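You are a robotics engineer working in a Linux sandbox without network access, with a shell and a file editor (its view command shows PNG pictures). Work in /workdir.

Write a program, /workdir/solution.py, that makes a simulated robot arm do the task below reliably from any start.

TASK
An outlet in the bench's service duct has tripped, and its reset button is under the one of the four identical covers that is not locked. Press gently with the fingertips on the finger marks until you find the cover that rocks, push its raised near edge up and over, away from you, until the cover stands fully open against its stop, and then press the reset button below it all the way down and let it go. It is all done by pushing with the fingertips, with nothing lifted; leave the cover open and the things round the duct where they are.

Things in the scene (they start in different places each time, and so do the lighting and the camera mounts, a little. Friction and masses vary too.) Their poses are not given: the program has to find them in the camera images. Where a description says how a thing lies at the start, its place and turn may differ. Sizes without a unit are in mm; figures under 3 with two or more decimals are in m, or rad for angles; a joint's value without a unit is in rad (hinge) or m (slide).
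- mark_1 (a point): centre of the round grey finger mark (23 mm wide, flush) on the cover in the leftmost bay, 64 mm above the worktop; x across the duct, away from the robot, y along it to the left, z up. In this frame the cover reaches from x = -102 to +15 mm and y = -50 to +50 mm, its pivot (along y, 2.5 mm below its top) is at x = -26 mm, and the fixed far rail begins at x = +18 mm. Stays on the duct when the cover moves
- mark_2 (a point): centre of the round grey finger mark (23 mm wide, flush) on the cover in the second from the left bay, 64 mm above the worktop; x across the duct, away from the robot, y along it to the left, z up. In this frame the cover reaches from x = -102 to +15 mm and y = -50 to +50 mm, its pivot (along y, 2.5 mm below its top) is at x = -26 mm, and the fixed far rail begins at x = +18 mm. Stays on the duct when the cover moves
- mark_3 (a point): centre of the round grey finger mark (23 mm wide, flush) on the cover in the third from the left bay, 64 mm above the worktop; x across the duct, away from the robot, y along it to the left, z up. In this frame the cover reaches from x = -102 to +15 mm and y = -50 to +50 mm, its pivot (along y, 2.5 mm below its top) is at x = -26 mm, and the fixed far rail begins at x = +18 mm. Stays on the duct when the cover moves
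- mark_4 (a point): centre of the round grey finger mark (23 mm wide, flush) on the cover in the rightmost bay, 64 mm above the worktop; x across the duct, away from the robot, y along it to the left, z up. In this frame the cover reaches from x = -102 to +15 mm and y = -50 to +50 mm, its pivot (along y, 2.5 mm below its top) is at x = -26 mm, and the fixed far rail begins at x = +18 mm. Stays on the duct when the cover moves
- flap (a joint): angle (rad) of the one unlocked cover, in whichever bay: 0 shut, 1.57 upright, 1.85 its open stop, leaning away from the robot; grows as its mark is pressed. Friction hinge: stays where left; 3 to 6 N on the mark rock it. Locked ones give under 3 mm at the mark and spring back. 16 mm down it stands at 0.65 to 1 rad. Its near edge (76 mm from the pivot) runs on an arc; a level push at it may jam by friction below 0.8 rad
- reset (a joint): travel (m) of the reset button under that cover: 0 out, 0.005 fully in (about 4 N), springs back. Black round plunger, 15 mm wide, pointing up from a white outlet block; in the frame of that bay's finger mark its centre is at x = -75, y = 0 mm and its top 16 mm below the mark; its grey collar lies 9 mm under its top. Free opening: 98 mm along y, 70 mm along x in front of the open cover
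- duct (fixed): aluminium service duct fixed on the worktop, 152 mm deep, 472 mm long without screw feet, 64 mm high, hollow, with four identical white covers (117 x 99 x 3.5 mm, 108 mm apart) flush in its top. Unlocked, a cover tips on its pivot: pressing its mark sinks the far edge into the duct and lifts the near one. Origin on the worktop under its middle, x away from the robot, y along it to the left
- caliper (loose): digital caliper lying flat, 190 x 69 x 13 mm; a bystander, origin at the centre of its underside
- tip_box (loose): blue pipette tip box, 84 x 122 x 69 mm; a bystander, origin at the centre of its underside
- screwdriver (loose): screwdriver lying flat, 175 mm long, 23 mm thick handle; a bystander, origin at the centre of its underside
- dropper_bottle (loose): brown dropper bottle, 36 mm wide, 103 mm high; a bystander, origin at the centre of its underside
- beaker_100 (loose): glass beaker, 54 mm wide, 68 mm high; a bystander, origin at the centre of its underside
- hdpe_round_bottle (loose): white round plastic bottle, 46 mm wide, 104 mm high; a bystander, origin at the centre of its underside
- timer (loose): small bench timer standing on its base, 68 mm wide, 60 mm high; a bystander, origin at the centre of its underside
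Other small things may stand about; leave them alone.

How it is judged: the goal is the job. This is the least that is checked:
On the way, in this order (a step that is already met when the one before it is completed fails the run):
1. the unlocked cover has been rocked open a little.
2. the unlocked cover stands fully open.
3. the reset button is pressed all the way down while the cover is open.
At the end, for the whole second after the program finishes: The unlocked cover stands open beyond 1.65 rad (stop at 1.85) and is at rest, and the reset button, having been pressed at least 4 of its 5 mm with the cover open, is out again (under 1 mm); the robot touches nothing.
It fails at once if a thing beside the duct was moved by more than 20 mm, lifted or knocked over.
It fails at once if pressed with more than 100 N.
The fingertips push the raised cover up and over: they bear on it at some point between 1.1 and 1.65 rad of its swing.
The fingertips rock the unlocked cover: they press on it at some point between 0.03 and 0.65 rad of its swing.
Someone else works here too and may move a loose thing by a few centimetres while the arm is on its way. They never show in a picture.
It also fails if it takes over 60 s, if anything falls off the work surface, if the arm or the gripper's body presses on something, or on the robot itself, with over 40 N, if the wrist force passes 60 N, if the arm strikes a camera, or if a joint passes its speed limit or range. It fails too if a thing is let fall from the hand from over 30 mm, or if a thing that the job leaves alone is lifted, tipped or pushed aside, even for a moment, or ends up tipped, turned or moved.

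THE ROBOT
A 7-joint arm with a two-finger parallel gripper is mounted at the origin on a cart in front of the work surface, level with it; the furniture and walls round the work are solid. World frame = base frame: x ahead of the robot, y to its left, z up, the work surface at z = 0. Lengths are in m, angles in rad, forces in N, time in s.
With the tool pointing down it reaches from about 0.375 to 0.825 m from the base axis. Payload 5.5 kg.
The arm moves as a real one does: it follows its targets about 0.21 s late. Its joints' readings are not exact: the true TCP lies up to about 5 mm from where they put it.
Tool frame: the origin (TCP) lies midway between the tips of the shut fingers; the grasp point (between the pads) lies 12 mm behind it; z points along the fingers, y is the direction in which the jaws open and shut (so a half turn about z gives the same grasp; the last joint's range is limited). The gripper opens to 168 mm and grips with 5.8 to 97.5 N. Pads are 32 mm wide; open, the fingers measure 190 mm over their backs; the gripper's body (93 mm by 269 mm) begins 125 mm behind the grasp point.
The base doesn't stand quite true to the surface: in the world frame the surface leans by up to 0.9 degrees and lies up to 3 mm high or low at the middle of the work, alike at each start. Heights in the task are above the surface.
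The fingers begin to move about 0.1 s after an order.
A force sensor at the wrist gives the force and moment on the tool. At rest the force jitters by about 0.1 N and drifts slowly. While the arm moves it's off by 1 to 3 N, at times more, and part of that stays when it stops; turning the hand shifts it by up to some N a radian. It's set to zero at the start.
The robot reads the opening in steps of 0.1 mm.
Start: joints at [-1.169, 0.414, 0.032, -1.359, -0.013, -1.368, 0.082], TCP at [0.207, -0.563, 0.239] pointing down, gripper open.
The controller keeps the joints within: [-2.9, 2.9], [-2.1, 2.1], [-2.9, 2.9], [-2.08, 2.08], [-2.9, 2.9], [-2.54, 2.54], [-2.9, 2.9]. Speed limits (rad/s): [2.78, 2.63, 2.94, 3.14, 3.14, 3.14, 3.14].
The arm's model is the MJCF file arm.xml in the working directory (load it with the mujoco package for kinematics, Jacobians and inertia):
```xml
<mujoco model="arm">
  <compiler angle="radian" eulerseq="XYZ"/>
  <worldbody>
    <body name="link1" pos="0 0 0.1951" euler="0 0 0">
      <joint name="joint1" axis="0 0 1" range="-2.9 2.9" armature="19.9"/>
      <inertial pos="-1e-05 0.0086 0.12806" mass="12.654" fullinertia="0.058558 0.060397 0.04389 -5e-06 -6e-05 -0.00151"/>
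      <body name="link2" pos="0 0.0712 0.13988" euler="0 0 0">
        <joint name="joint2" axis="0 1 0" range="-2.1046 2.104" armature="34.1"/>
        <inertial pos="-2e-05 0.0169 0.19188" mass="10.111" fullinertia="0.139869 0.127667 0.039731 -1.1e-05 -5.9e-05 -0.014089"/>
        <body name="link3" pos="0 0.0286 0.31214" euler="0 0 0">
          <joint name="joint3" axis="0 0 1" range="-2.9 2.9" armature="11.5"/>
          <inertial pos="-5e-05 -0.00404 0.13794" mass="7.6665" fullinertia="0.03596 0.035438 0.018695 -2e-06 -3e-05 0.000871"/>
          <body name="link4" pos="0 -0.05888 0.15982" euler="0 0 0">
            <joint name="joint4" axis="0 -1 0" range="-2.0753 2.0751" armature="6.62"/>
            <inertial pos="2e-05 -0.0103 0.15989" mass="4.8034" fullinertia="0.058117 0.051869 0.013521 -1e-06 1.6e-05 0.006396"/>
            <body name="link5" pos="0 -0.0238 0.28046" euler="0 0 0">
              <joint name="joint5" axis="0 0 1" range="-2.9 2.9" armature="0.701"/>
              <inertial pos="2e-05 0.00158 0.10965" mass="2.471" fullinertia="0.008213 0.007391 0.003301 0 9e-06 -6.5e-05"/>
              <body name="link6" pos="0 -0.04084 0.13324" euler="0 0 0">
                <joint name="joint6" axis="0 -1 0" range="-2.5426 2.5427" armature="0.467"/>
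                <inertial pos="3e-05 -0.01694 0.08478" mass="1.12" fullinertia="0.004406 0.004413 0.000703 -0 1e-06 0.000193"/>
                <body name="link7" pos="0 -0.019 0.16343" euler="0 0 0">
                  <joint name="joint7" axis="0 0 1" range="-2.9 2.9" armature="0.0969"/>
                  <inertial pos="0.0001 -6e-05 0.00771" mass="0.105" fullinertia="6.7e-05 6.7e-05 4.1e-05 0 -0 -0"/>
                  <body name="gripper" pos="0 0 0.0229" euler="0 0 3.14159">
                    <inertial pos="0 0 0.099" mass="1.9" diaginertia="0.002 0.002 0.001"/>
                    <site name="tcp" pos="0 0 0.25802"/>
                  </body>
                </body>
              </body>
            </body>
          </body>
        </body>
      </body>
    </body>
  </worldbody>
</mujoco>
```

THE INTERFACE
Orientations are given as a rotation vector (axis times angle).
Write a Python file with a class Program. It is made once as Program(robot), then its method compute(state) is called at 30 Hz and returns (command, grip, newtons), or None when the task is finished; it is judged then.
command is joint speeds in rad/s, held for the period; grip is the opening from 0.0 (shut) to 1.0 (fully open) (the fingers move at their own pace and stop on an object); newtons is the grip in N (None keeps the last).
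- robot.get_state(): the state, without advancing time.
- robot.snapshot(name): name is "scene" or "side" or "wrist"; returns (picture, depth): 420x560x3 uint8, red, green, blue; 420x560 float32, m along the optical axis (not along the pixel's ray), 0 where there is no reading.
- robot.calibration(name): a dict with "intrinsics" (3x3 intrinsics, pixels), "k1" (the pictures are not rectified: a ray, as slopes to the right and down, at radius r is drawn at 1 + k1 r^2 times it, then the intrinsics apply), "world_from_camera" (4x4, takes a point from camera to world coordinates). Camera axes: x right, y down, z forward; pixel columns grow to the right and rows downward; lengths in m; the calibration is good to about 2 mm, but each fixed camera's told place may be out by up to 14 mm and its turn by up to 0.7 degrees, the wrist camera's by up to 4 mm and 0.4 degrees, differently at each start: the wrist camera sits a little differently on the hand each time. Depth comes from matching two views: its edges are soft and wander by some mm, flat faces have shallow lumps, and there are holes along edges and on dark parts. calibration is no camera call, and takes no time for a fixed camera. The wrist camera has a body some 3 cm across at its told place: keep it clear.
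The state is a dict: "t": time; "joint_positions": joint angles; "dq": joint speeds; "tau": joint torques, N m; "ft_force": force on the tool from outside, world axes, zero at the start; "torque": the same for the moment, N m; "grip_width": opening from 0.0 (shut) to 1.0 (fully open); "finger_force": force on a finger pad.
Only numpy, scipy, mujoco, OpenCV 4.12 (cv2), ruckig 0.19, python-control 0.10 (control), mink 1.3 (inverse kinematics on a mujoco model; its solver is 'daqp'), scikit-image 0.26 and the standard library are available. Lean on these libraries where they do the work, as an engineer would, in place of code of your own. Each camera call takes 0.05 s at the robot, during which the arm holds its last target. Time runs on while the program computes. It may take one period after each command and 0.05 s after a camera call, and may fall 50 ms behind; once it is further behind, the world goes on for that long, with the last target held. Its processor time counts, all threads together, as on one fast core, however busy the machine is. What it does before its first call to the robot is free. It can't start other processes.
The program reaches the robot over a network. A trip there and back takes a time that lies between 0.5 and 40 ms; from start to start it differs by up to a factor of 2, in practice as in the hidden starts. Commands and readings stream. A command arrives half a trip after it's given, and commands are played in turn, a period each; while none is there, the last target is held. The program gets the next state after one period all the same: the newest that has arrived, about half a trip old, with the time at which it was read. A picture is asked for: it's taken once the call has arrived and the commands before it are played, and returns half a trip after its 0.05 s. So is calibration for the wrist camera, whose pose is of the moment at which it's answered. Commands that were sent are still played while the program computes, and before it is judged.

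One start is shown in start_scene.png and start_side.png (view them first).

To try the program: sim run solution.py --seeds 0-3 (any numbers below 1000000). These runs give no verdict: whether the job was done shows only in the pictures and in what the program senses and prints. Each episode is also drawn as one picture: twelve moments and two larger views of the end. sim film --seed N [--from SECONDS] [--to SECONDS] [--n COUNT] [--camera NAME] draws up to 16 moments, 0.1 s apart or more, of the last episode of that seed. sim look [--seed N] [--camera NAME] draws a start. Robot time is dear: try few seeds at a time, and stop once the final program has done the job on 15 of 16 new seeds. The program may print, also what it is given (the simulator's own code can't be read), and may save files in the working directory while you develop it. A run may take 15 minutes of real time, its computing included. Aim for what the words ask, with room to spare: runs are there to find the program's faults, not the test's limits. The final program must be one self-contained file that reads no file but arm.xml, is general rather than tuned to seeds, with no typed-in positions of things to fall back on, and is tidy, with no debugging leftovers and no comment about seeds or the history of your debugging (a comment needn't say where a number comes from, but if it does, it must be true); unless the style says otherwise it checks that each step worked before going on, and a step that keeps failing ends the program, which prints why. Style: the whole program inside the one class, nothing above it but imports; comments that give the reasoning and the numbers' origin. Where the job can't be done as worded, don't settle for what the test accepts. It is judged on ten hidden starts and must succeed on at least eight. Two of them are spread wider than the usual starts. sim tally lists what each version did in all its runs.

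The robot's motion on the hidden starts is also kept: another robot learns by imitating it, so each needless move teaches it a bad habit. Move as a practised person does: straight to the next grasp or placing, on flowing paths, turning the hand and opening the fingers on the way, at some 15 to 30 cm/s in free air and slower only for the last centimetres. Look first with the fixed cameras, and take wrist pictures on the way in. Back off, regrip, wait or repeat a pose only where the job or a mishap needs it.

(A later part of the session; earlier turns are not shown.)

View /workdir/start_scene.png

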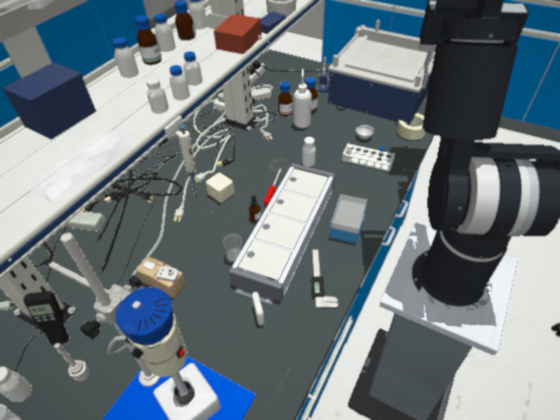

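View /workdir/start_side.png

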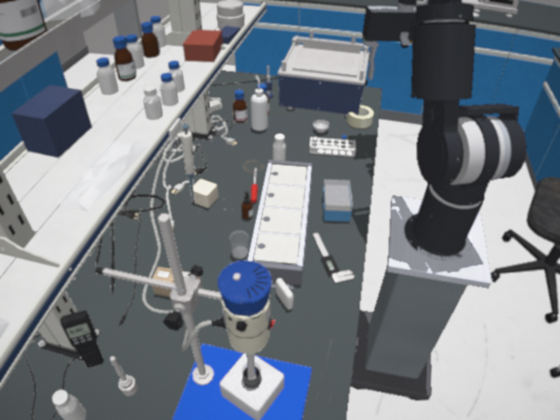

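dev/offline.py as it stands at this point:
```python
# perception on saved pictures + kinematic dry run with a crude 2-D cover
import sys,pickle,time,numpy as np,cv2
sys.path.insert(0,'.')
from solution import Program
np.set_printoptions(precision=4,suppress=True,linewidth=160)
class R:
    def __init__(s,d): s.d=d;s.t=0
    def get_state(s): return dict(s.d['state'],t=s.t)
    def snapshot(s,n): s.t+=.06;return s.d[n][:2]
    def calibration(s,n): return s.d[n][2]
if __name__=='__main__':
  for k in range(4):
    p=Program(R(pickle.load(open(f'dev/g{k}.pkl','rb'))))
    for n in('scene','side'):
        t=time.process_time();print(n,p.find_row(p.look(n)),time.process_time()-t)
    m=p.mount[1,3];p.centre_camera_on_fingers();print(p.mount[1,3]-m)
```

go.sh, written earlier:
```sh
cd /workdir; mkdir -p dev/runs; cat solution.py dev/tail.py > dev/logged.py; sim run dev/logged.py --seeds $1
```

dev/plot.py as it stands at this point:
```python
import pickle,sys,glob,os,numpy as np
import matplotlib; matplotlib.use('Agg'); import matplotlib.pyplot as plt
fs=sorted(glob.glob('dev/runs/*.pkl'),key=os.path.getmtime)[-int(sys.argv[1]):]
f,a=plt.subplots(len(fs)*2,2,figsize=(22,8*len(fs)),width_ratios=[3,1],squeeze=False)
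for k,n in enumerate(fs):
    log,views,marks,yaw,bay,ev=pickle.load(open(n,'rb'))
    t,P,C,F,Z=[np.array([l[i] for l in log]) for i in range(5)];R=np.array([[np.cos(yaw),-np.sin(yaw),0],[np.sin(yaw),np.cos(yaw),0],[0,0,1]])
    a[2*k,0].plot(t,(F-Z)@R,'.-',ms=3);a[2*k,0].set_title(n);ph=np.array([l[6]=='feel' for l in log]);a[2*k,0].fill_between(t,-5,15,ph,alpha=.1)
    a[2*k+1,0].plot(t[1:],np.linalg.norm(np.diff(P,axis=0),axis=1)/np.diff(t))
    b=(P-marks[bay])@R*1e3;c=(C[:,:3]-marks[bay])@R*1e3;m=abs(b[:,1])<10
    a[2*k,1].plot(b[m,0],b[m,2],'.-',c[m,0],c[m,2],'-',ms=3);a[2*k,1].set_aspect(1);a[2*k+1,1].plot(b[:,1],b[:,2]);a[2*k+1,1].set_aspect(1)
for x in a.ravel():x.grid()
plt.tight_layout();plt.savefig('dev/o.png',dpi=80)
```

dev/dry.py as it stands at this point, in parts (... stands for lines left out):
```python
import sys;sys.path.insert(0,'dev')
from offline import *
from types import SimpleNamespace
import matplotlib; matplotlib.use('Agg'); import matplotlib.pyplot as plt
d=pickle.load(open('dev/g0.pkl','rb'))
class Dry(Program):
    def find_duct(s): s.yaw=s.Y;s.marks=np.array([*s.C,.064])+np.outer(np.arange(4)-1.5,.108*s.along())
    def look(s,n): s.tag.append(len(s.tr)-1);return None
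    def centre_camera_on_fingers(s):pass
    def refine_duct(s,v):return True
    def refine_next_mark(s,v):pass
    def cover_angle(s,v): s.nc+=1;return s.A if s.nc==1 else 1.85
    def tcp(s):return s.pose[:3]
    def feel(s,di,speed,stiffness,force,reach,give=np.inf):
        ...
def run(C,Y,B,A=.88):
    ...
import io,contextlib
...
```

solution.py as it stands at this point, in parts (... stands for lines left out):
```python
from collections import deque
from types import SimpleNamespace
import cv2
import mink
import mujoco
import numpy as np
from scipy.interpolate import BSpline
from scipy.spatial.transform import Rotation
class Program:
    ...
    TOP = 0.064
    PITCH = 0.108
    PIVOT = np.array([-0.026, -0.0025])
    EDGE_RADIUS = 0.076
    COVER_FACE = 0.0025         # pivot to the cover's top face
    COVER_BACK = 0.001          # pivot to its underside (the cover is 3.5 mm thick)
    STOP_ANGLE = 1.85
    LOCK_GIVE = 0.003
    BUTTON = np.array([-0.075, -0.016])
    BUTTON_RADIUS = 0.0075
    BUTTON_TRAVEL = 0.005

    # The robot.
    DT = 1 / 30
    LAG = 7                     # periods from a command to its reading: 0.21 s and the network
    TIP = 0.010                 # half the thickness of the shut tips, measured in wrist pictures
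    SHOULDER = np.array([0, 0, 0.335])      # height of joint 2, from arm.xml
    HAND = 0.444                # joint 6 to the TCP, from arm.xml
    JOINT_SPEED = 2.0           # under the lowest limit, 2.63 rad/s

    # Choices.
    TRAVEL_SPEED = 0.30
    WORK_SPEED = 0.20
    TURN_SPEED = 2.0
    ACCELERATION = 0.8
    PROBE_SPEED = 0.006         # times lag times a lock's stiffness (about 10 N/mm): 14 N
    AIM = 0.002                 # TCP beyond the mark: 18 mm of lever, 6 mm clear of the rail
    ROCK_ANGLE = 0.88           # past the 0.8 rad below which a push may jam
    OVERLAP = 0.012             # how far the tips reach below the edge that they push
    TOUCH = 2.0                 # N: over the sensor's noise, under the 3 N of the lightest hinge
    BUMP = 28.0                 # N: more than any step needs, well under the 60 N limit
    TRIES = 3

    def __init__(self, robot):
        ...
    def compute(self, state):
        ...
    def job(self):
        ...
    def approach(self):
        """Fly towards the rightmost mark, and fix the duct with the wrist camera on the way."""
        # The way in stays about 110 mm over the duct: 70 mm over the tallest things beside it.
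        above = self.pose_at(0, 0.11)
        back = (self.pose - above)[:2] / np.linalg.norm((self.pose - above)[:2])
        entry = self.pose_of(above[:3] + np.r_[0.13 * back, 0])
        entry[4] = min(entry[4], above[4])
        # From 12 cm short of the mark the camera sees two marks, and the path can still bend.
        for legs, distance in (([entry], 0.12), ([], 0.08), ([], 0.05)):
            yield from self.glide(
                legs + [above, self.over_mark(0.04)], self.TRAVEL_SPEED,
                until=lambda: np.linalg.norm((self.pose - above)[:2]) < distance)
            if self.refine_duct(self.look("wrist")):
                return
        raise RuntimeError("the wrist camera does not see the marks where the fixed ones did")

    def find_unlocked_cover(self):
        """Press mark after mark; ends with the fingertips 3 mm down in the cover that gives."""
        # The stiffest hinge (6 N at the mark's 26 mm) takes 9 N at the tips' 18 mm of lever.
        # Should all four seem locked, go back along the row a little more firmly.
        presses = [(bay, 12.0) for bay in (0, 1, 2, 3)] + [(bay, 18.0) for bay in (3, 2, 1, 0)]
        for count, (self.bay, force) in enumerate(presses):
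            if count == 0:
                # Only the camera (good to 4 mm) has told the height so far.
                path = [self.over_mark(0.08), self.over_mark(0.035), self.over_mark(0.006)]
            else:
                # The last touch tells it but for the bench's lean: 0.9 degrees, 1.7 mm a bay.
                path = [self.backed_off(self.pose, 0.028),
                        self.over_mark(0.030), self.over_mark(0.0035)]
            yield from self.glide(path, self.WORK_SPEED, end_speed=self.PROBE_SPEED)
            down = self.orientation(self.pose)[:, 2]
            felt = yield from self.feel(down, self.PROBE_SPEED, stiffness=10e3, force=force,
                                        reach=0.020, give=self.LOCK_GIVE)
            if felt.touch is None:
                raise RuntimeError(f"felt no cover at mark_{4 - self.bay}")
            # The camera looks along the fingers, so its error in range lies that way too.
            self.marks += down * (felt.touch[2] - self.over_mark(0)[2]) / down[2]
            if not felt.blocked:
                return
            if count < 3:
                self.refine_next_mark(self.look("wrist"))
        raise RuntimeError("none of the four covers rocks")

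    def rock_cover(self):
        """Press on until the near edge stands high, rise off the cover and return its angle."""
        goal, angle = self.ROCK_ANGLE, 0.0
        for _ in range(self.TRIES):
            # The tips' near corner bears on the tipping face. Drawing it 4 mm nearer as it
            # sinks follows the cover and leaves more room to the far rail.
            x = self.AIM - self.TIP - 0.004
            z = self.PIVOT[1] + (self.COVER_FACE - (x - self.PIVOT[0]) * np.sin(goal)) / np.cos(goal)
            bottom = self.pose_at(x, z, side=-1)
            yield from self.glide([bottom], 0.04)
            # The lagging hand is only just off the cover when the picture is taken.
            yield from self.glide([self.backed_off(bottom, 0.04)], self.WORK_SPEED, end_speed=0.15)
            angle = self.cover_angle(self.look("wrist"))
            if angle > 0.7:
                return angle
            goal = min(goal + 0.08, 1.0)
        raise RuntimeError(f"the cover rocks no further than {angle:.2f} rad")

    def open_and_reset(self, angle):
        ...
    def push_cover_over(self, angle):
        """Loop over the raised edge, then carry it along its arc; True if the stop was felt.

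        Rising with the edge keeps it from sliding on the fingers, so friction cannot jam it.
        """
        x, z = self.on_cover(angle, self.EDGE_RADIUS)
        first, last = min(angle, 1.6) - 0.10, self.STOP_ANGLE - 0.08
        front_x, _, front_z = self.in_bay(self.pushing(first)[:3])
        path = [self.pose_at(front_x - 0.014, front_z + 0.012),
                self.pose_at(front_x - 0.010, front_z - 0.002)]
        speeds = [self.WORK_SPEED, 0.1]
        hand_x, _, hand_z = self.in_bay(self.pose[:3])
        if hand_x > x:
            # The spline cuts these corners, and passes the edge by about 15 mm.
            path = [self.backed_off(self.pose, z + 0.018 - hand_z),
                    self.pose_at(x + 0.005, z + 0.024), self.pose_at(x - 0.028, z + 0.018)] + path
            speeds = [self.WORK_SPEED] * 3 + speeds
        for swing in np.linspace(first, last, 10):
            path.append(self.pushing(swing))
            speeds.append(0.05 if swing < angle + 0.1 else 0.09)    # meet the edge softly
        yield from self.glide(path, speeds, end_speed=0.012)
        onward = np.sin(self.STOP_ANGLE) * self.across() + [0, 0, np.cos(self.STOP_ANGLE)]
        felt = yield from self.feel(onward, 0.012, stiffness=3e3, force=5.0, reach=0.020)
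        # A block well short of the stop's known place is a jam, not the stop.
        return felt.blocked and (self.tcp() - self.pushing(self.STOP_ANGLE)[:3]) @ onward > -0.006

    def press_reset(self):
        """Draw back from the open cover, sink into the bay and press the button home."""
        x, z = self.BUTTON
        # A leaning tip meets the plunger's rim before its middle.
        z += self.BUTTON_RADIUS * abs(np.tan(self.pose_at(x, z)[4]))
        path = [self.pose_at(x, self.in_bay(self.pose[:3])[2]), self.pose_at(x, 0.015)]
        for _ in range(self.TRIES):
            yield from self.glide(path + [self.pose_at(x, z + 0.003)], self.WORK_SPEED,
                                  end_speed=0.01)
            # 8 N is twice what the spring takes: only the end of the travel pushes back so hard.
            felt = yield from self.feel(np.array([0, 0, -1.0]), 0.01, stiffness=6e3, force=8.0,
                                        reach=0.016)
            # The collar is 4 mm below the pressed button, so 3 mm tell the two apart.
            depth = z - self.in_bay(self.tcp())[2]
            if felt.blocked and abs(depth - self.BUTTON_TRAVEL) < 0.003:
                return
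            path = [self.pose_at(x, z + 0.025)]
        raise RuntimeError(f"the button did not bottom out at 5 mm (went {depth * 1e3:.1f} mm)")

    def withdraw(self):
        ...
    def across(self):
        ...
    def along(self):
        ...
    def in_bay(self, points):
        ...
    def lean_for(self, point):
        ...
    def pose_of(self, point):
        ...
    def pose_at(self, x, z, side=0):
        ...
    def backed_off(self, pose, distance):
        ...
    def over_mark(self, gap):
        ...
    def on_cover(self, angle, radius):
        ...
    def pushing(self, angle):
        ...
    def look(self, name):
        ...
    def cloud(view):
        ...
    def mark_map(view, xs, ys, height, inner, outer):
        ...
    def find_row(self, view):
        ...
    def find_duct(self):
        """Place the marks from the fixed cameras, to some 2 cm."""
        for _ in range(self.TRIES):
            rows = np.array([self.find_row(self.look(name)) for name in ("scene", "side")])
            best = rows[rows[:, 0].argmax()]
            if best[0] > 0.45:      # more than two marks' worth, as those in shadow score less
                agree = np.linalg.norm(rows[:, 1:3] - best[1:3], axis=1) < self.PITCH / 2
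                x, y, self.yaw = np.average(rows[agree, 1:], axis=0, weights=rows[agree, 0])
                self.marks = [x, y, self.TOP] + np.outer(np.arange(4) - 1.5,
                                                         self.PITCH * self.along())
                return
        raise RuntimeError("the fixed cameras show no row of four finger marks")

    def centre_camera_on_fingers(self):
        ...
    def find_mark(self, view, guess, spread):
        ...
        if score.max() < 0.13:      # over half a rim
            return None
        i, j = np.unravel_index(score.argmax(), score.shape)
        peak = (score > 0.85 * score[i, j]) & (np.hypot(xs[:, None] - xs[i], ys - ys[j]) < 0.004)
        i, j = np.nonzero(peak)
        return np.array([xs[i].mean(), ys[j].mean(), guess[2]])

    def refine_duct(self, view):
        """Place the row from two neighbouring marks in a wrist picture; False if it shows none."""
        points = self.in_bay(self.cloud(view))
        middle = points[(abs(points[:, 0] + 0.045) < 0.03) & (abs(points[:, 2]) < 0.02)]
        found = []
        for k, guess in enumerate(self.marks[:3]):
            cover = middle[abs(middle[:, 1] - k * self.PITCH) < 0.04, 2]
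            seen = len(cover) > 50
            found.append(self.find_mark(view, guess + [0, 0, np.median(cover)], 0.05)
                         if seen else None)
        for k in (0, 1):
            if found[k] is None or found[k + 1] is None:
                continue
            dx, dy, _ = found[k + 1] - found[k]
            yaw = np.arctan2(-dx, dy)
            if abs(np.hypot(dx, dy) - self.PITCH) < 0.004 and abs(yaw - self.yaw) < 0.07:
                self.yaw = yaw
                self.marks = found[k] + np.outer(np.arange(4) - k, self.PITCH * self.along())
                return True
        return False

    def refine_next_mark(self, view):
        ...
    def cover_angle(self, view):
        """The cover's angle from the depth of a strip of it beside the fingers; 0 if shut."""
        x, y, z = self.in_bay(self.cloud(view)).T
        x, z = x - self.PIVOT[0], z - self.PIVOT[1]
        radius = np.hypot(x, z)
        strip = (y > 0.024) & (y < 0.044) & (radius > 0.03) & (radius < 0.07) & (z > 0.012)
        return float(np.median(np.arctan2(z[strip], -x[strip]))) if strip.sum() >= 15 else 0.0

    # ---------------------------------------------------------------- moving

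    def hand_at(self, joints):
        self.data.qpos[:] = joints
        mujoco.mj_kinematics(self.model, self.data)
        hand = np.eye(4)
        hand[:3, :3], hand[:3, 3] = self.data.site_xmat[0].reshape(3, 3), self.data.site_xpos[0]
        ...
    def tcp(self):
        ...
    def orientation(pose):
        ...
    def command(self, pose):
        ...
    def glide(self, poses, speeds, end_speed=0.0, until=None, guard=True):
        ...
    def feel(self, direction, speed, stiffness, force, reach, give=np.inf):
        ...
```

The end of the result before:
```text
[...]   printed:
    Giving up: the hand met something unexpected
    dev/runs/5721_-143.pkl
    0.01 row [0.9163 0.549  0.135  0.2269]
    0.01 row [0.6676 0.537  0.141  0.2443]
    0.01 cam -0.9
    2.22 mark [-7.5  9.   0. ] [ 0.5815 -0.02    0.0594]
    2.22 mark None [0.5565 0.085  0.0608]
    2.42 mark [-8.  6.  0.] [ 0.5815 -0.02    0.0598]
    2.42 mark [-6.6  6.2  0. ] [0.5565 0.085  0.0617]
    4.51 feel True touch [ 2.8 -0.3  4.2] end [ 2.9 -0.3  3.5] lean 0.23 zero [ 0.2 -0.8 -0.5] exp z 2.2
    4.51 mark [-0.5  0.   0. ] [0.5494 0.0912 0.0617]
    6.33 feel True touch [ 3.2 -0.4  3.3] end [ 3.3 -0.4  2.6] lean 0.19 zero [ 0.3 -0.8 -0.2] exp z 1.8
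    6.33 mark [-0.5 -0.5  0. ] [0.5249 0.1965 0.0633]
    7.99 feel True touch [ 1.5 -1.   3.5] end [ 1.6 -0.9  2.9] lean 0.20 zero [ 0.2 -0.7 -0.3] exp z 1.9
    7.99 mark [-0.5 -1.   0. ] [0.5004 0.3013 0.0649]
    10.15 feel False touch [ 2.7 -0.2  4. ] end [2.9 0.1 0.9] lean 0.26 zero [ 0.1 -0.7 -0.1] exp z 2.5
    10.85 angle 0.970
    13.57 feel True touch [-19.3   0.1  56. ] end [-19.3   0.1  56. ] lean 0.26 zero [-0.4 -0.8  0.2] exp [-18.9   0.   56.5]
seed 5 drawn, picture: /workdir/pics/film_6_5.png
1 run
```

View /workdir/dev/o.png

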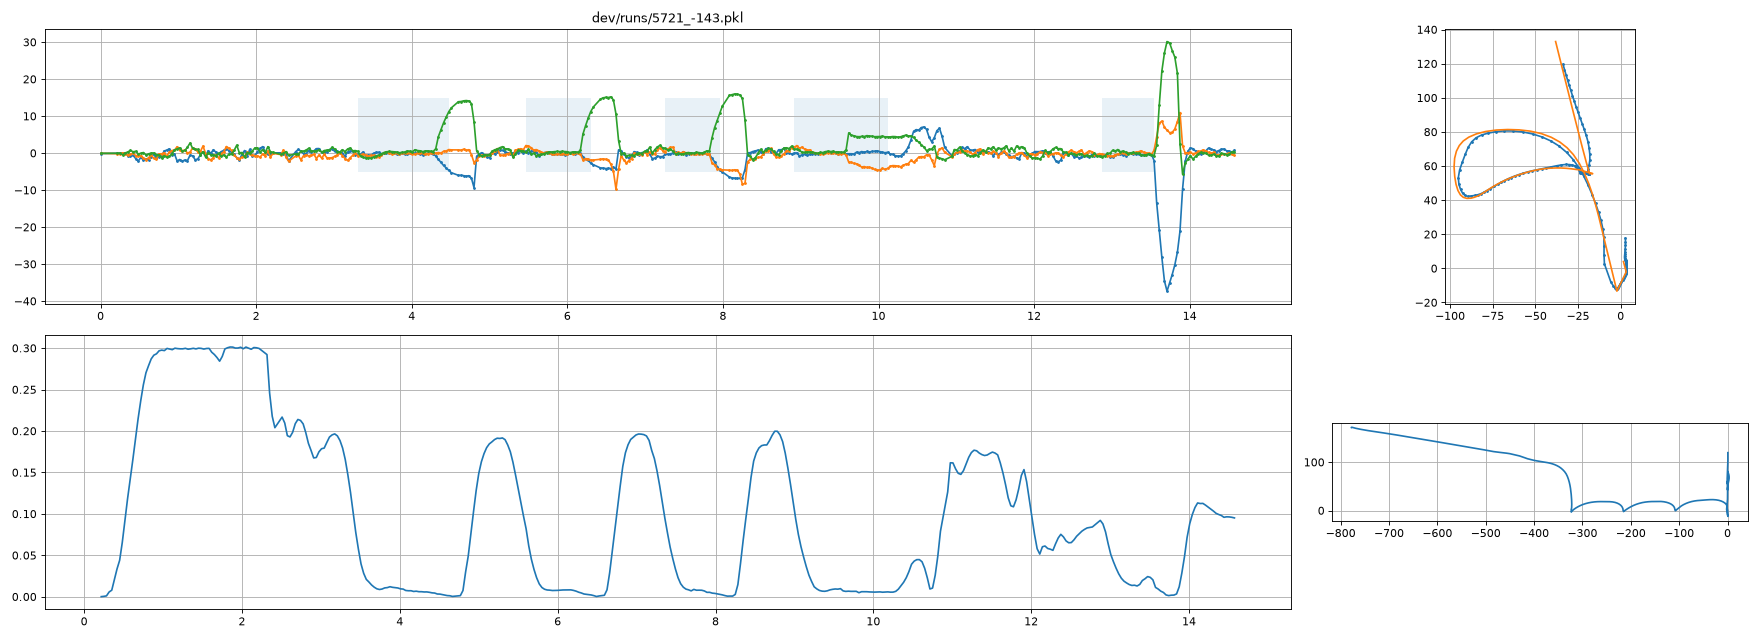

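```bash
cd /workdir; cat > dev/joints.py <<'E'
import sys,glob,os;sys.path.insert(0,'dev')
from offline import *
import matplotlib; matplotlib.use('Agg'); import matplotlib.pyplot as plt
n=sorted(glob.glob('dev/runs/*.pkl'),key=os.path.getmtime)[-1]
log,views,marks,yaw,bay,ev=pickle.load(open(n,'rb'))
t,P,C,F,Z,Q=[np.array([l[i] for l in log]) for i in range(6)]
d=pickle.load(open('dev/g0.pkl','rb'));d['state']['joint_positions']=Q[0];p=Program(R(d));QC=[]
for c in C: p.command(c);QC.append(p.targets.q)
QC=np.array(QC);m=t>8
f,a=plt.subplots(6,1,figsize=(22,20),sharex=True)
D=np.array([np.interp(t-.21,t,QC[:,j]) for j in range(7)]).T
for k,j in enumerate((0,1,3,5)):
    a[k].plot(t[m],(Q-D)[m,j]*1e3,'.-');a[k].plot(t[m],np.gradient(D[:,j],t)[m]*30);a[k].plot(t[m],np.gradient(Q[:,j],t)[m]*30);a[k].set_title(f'j{j+1} err mrad, vel*30')
p.yaw=yaw;p.marks=marks;p.bay=bay
E_=p.in_bay(P)-p.in_bay(np.array([np.interp(t-.21,t,C[:,j]) for j in range(3)]).T)
a[4].plot(t[m],E_[m]*1e3,'.-');a[5].plot(t[m],F[m],'.-')
for x in a:x.grid()
plt.tight_layout();plt.savefig('dev/o.png',dpi=80)
i=np.searchsorted(t,13.35)
for k in range(i,i+16):print('%.2f'%t[k],(p.in_bay(P[k])*1e3).round(1),(p.in_bay(C[k,:3])*1e3).round(1),(F[k]-Z[k]).round(1))
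E
python dev/joints.py
```

View /workdir/dev/o.png

```text
13.38 [-23.2   0.6  55.8] [-18.  -0.  56.] [-0.6  0.5 -0.5]
13.41 [-22.6   0.4  55.8] [-17.6  -0.   55.9] [-0.6  0.1 -0.6]
13.44 [-21.9   0.4  55.8] [-17.2  -0.   55.7] [-0.3 -0.  -0.4]
13.47 [-21.1   0.3  56. ] [-16.8  -0.   55.6] [-0.3 -0.1 -0.2]
13.51 [-20.3   0.3  56.1] [-16.4  -0.   55.5] [-0.3 -0.4 -0.5]
13.54 [-19.6   0.3  56.1] [-16.4  -0.   55.5] [-2.1  0.3 -0.7]
13.57 [-19.3   0.1  56. ] [-16.9  -0.   55.5] [-14.    1.3   2.1]
13.61 [-19.1   0.   55.8] [-18.1  -0.   55.5] [-22.    3.3  12.9]
13.64 [-18.9   0.   55.6] [-18.4  -0.   56. ] [-29.4   2.2  22.1]
13.68 [-18.8   0.1  55.5] [-18.8  -0.   57.3] [-35.2  -0.7  27.1]
13.71 [-18.7   0.1  55.5] [-19.4  -0.   59.5] [-37.8  -2.2  30.2]
13.74 [-18.8   0.1  55.5] [-20.3  -0.   62.5] [-35.4  -2.3  29.8]
13.78 [-18.8   0.1  55.5] [-21.1  -0.   65.7] [-33.2  -1.8  27.7]
13.81 [-18.9   0.1  55.6] [-22.   -0.   68.9] [-30.9  -0.3  26. ]
13.84 [-18.9   0.   55.6] [-22.8  -0.   72.1] [-28.    2.4  21.5]
13.88 [-19.1  -0.1  56. ] [-23.6  -0.   75.2] [-23.    6.1   2.5]
```

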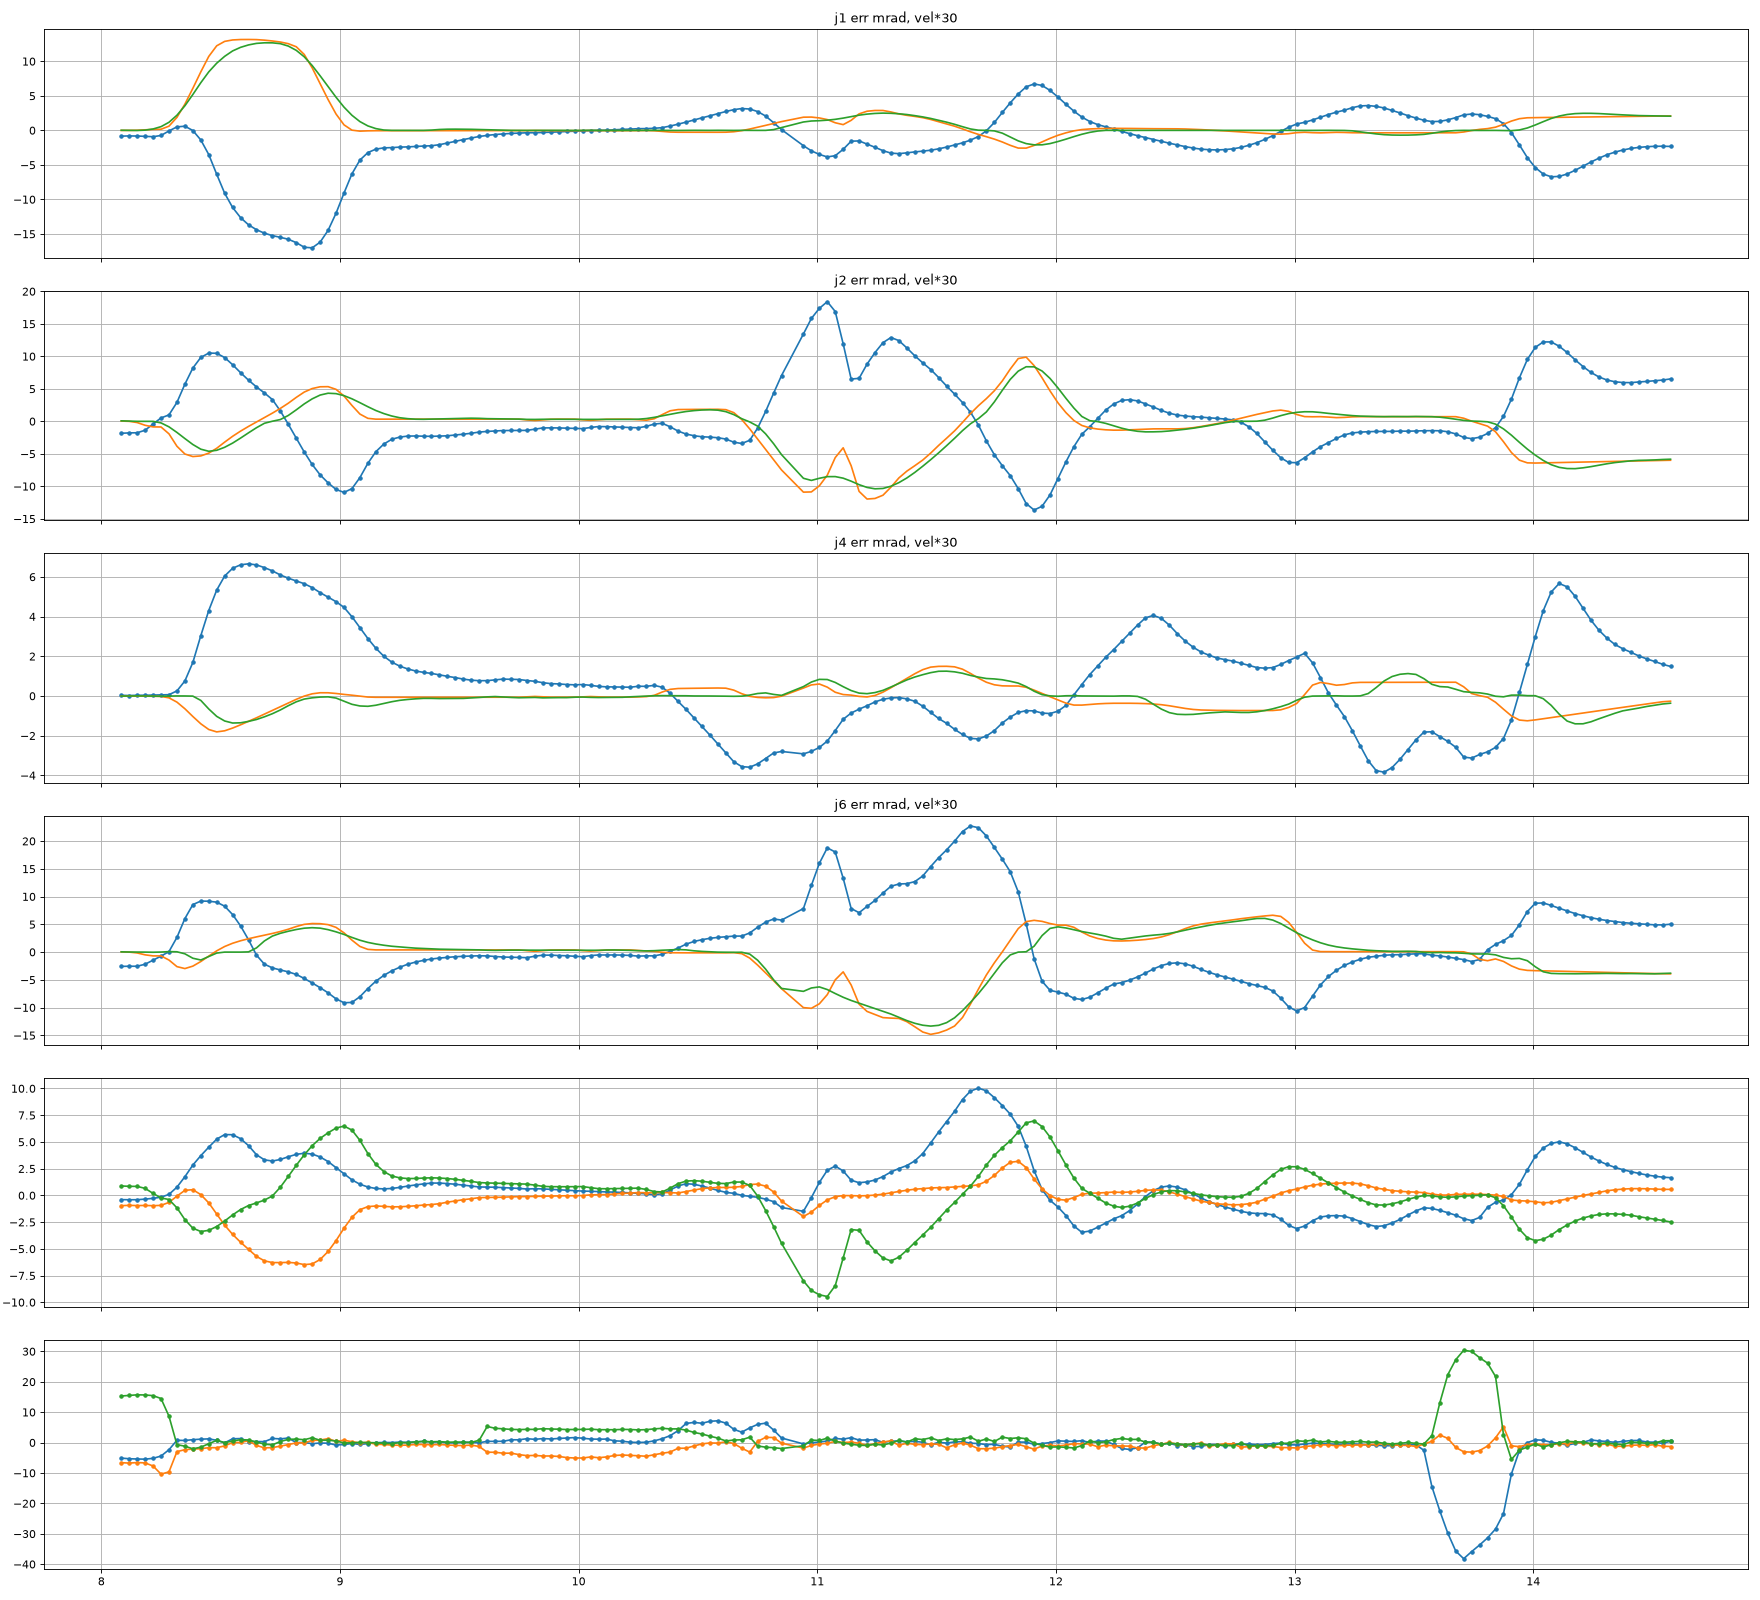

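```bash
cd /workdir; cat > dev/ed.py <<'E'
s=open('solution.py').read()
def rep(a,b):
    global s
    assert s.count(a)==1,a
    s=s.replace(a,b)
def between(a,b,new):
    global s
    i=s.index(a);j=s.index(b,i) if b else len(s);s=s[:i]+new+s[j:]
def save(): open('solution.py','w').write(s)
E
python - <<'E'
exec(open('dev/ed.py').read())
rep("""    PROBE_SPEED = 0.006         # times lag times a lock's stiffness (about 10 N/mm): 14 N
""","""    CREEP_SPEED = 0.006         # times lag times STIFFNESS: 14 N on meeting something hard
""")
rep("""    SHOULDER =""","""    STIFFNESS = 10e3            # N/m, measured by pressing on a locked cover
    SHOULDER =""")
between("        # From 12 cm short","    def find_unlocked_cover",'''        # 8 cm short of the mark the camera has it in full view, and the path can still bend.
        for legs, distance in (([entry], 0.08), ([], 0.05), ([], 0.03)):
            yield from self.glide(
                legs + [above, self.over_mark(0.04)], self.TRAVEL_SPEED,
                until=lambda: np.linalg.norm((self.pose - above)[:2]) < distance)
            if self.refine_duct(self.look("wrist")):
                return
        raise RuntimeError("the wrist camera does not see the marks where the fixed ones did")

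''')
between("                path = [self.backed_off(self.pose, 0.028)","            if felt.touch is None",'''                # Rise before moving on, so that the tips do not drag over the cover.
                path = [self.backed_off(self.pose, rise) for rise in (0.014, 0.026)]
                path += [self.over_mark(gap) for gap in (0.026, 0.014, 0.0035)]
            yield from self.glide(path, self.WORK_SPEED, end_speed=self.CREEP_SPEED)
            down = self.orientation(self.pose)[:, 2]
            felt = yield from self.feel(down, force, reach=0.020, give=self.LOCK_GIVE)
''')
between("            bottom = self.pose_at(x, z, side=-1)","            angle = self.cover_angle",'''            yield from self.glide([self.pose_at(x, z, side=-1)], 0.04)
            # Rise straight up, away from the face; the lagging hand is just off it for the picture.
            yield from self.glide([self.pose_of(self.pose[:3] + [0, 0, 0.035])], self.WORK_SPEED,
                                  end_speed=0.15)
''')
rep("self.STOP_ANGLE - 0.08","self.STOP_ANGLE - 0.055")
rep("end_speed=0.012)","end_speed=self.CREEP_SPEED)")
rep("""        felt = yield from self.feel(onward, 0.012, stiffness=3e3, force=5.0, reach=0.020)
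""","""        # The hinge alone takes under 2.5 N this far out.
        felt = yield from self.feel(onward, force=4.5, reach=0.015)
""")
between("            yield from self.glide(path + [self.pose_at(x, z + 0.003)]","            # The collar is",'''            yield from self.glide(path + [self.pose_at(x, z)], self.WORK_SPEED,
                                  end_speed=self.CREEP_SPEED)
            # 8 N is twice what the spring takes: only the end of the travel pushes back so hard.
            felt = yield from self.feel(np.array([0, 0, -1.0]), force=8.0, reach=0.012)
''')
between("    def refine_duct","    # ---------------------------------------------------------------- moving",'''    def anchor_row(self, bay, mark):
        self.marks = mark + np.outer(np.arange(4) - bay, self.PITCH * self.along())

    def refine_duct(self, view):
        """Shift the row onto the first mark that a wrist picture shows; False if it shows none."""
        x, y, z = self.in_bay(self.cloud(view)).T
        for bay in (0, 1):
            cover = z[(abs(x + 0.045) < 0.03) & (abs(y - bay * self.PITCH) < 0.04) & (abs(z) < 0.02)]
            if len(cover) > 50:
                # The fixed cameras are out by less than half the marks' spacing.
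                mark = self.find_mark(view, self.marks[bay] + [0, 0, np.median(cover)], 0.05)
                if mark is not None:
                    self.anchor_row(bay, mark)
                    return True
        return False

    def refine_next_mark(self, view):
        """Seen from one bay away, a mark is free of most of the joints' error.

        If it does not show, the row as placed so far is still good to 3 mm.
        """
        mark = self.find_mark(view, self.marks[self.bay + 1], 0.008)
        if mark is not None:
            dx, dy, _ = mark - self.marks[self.bay]
            self.yaw = (self.yaw + np.arctan2(-dx, dy)) / 2
            self.anchor_row(self.bay + 1, mark)

    def cover_angle(self, view):
        """The cover's angle from the depth of a strip of it beside the fingers; 0 if shut."""
        x, y, z = self.in_bay(self.cloud(view)).T
        x, z = x - self.PIVOT[0], z - self.PIVOT[1]
        radius = np.hypot(x, z)
        strip = (y > 0.024) & (y < 0.044) & (radius > 0.03) & (radius < 0.07) & (z > 0.012)
        if strip.sum() < 15:
            return 0.0
        angle = np.median(np.arctan2(z[strip], -x[strip]))
        # Neither face runs through the pivot, so allow for the one that is turned to the camera.
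        eye = self.in_bay(view.pose[:3, 3])[::2] - self.PIVOT
        face = self.COVER_FACE if angle < np.arctan2(eye[1], -eye[0]) else -self.COVER_BACK
        return angle - face / np.median(radius[strip])

''')
between("    def feel(",None,'''    def feel(self, direction, force, reach, give=np.inf):
        """Creep on until pushed back with `force` (blocked), `give` past the touch, or `reach`.

        What was commanded in the last 0.23 s is still to come, whatever is felt now. So no more
        is kept under way than would raise the force to about 16 N if the way were blocked.
        """
        peak, full_step = max(16.0, force + 4.0), self.CREEP_SPEED * self.DT
        under_way = deque([full_step] * (self.LAG - 1), maxlen=self.LAG - 1)
        readings, touch, gone = [], None, 0.0
        while gone < reach and len(readings) < 5 / self.DT:
            readings.append(self.state["ft_force"])
            if len(readings) == self.LAG + 4:
                # The lagging hand has finished braking: zero the sensor, unless it is in touch.
                calm = np.mean(readings[-4:], axis=0)
                if np.linalg.norm(calm - self.force_zero) < 4.0:
                    self.force_zero = calm
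            push, here = (self.force_zero - readings[-1]) @ direction, self.tcp()
            if push < self.TOUCH:
                touch = None
            elif touch is None and (len(readings) > self.LAG or push > force):
                touch = here
            if push > force or (touch is not None and (here - touch) @ direction > give):
                return SimpleNamespace(touch=touch, blocked=push > force)
            under_way.append(np.clip((peak - push) / self.STIFFNESS - sum(under_way), 0, full_step))
            gone += under_way[-1]
            # Leaning on as in the glide before keeps the joints from reversing, when they stick.
            yield self.command(self.pose_of(self.pose[:3] + under_way[-1] * direction))
        return SimpleNamespace(touch=touch, blocked=False)
''')
rep("""                self.marks = [x, y, self.TOP] + np.outer(np.arange(4) - 1.5,
                                                         self.PITCH * self.along())
""","""                self.anchor_row(1.5, np.array([x, y, self.TOP]))
""")
save()
E
bash dev/go.sh 5-6; python dev/plot.py 2
```

View /workdir/dev/o.png

```text
seed 5: ran (18.27 s)
  peaks (forces smoothed over 0.04 s; joint_speed as a share of its limit): {'wrist_N': 18.03, 'joint_speed': 0.31}
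  printed:
    Done: the cover at mark_1 is open and its outlet is reset.
    dev/runs/5731_-152.pkl
    0.01 row [0.9163 0.549  0.135  0.2269]
    0.01 row [0.6676 0.537  0.141  0.2443]
    0.01 cam -0.9
    2.35 mark [-7.5  9.   0. ] [ 0.5815 -0.02    0.0593]
    4.28 feel True touch [ 2.1 -0.2  4.7] end [ 2.2 -0.2  4.1] lean 0.23 zero [ 0.1 -0.9 -0.5] exp z 2.2
    4.28 mark [ 0.5 -3.   0. ] [0.5484 0.0939 0.0617]
    6.17 feel True touch [ 2.6 -0.4  3.2] end [ 2.6 -0.4  2.7] lean 0.18 zero [ 0.1 -1.  -0.7] exp z 1.8
    6.17 mark [1. 0. 0.] [0.5235 0.1958 0.0632]
    8.03 feel True touch [ 2.  -0.4  3.6] end [ 2.1 -0.4  3. ] lean 0.19 zero [ 0.1 -0.8 -0.4] exp z 1.9
    8.03 mark [ 0.5 -0.5  0. ] [0.4995 0.3009 0.0649]
    10.39 feel False touch [ 2.6 -0.1  4. ] end [2.8 0.1 0.9] lean 0.26 zero [-0.  -0.7 -0.5] exp z 2.5
    11.09 angle 0.853
    13.98 feel True touch [-19.3   0.5  57.2] end [-19.2   0.5  57.1] lean 0.27 zero [-0.5 -1.1  0.6] exp [-18.9   0.   56.5]
    16.05 feel True touch [-74.1   0.5 -17.4] end [-74.1   0.5 -20.9] lean 0.07 zero [ 0.2 -0.5 -0.1] 
    16.92 angle 1.858
seed 6: ran (14.68 s)
  peaks (forces smoothed over 0.04 s; joint_speed as a share of its limit): {'wrist_N': 19.46, 'joint_speed': 0.52}
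  printed:
    Done: the cover at mark_3 is open and its outlet is reset.
    dev/runs/6106_-1221.pkl
    0.01 row [0.9019 0.582  0.033  0.2793]
    0.01 row [0.9194 0.567  0.036  0.2793]
    0.01 cam -0.9
    2.18 mark [-8.5  2.   0. ] [ 0.6191 -0.1212  0.0599]
    4.38 feel True touch [ 1.9 -0.   4.1] end [ 2.  -0.   3.5] lean 0.37 zero [-0.3 -0.9 -0.2] exp z 3.6
    4.38 mark [ 0.4 -2.8  0. ] [ 0.5806 -0.0155  0.0604]
    6.75 feel False touch [ 2.5 -0.5  3.6] end [ 2.9 -0.2  0.6] lean 0.25 zero [-0.9 -0.8 -0.3] exp z 2.4
    7.45 angle 0.761
    10.35 feel True touch [-20.4  -0.8  57.4] end [-20.3  -0.8  57.3] lean 0.26 zero [-1.  -0.9  0.3] exp [-18.9   0.   56.6]
    12.45 feel True touch [-74.   -0.4 -17.4] end [-74.2  -0.3 -21.2] lean 0.07 zero [-0.6 -0.9 -0.1] 
    13.32 angle 1.819
seed 5 drawn, picture: /workdir/pics/film_8_5.png
seed 6 drawn, picture: /workdir/pics/film_8_6.png
2 run
```

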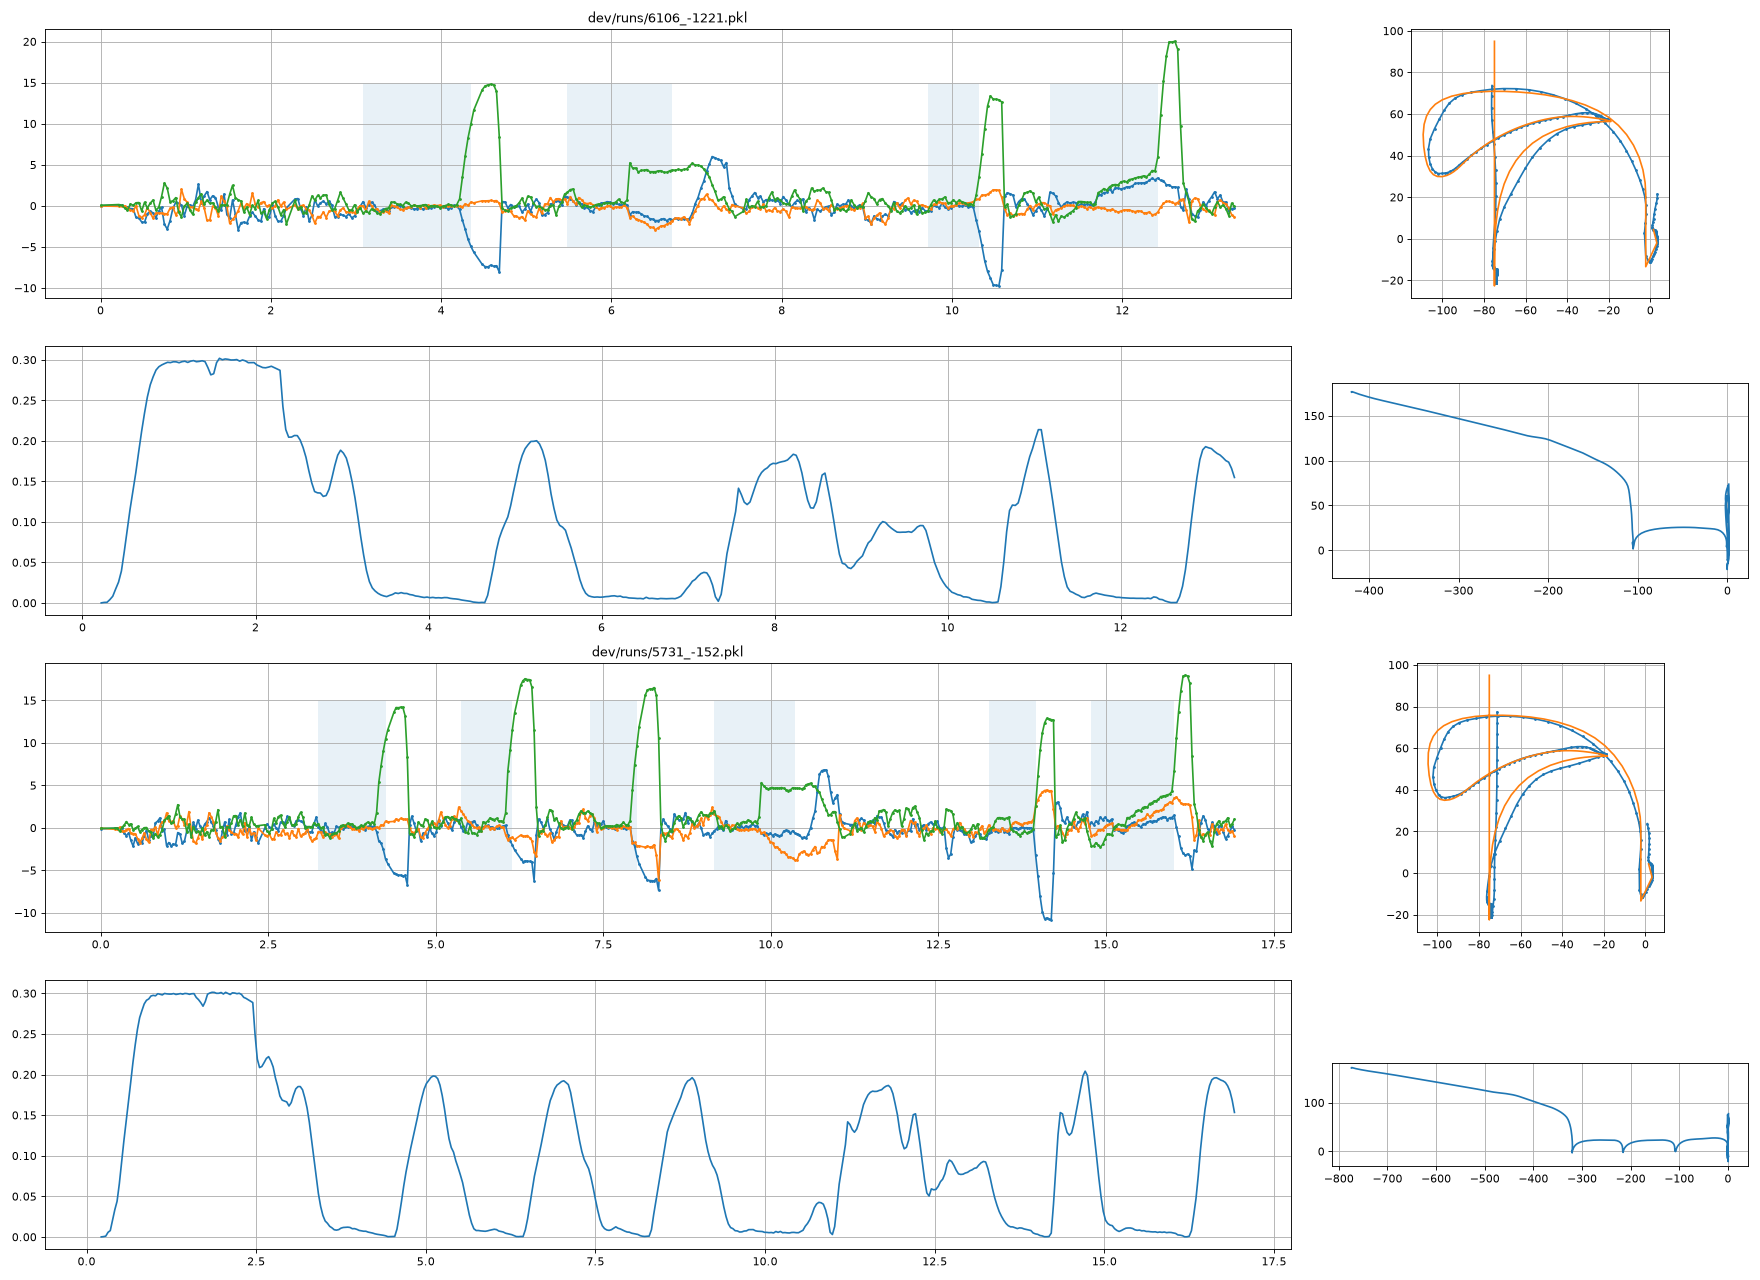

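View /workdir/pics/film_8_6.png

```bash
cd /workdir; sim film --seed 6 --from 6 --to 13.4 --n 16 --camera wrist
```

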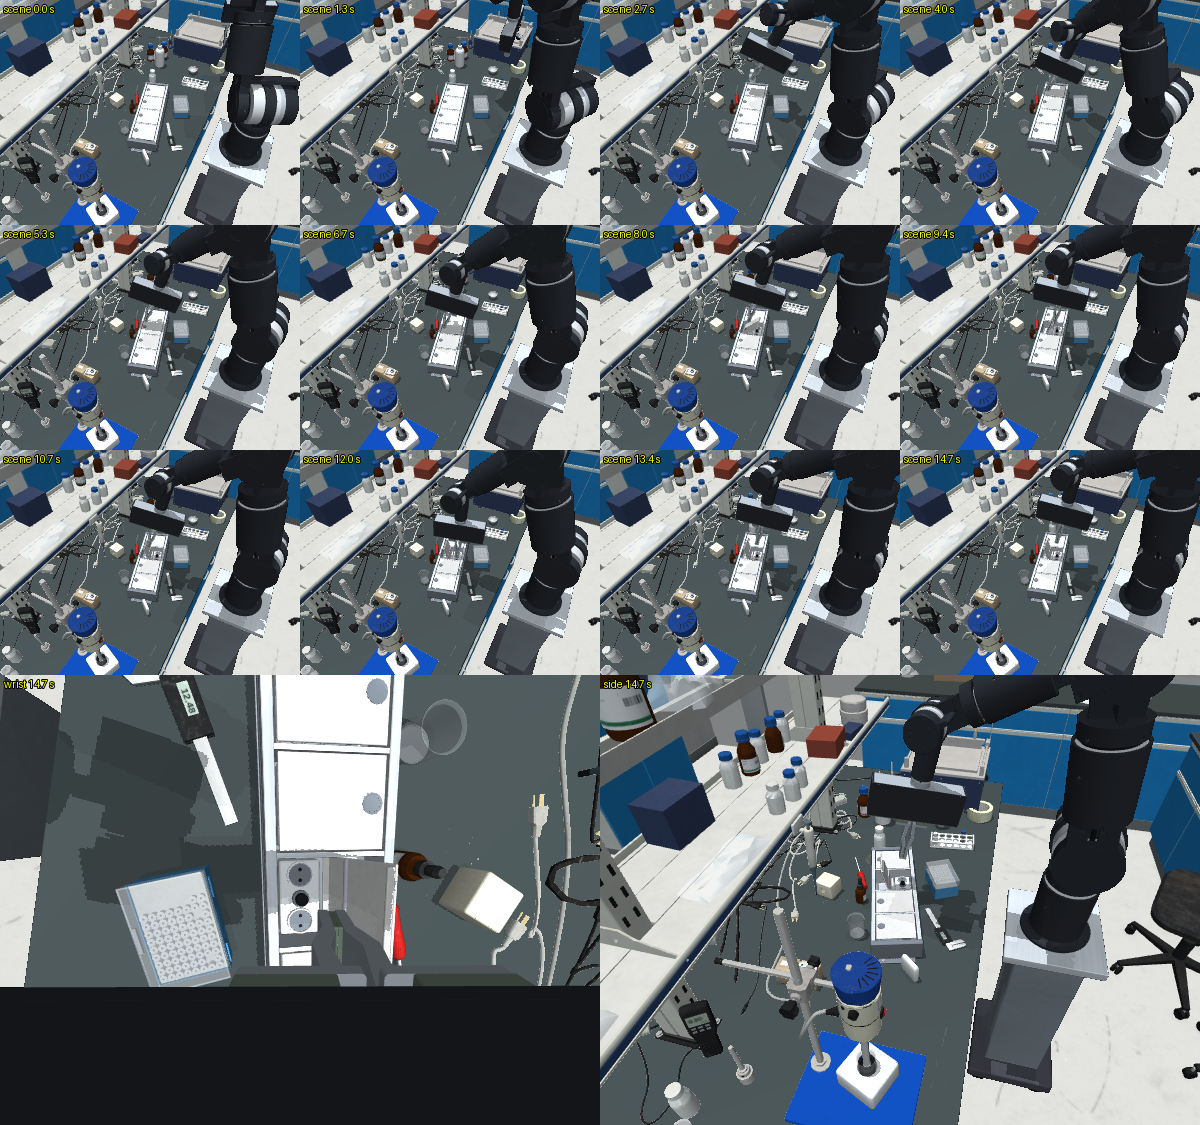

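```text
picture: /workdir/pics/part_0_6.png
```

View /workdir/pics/part_0_6.png

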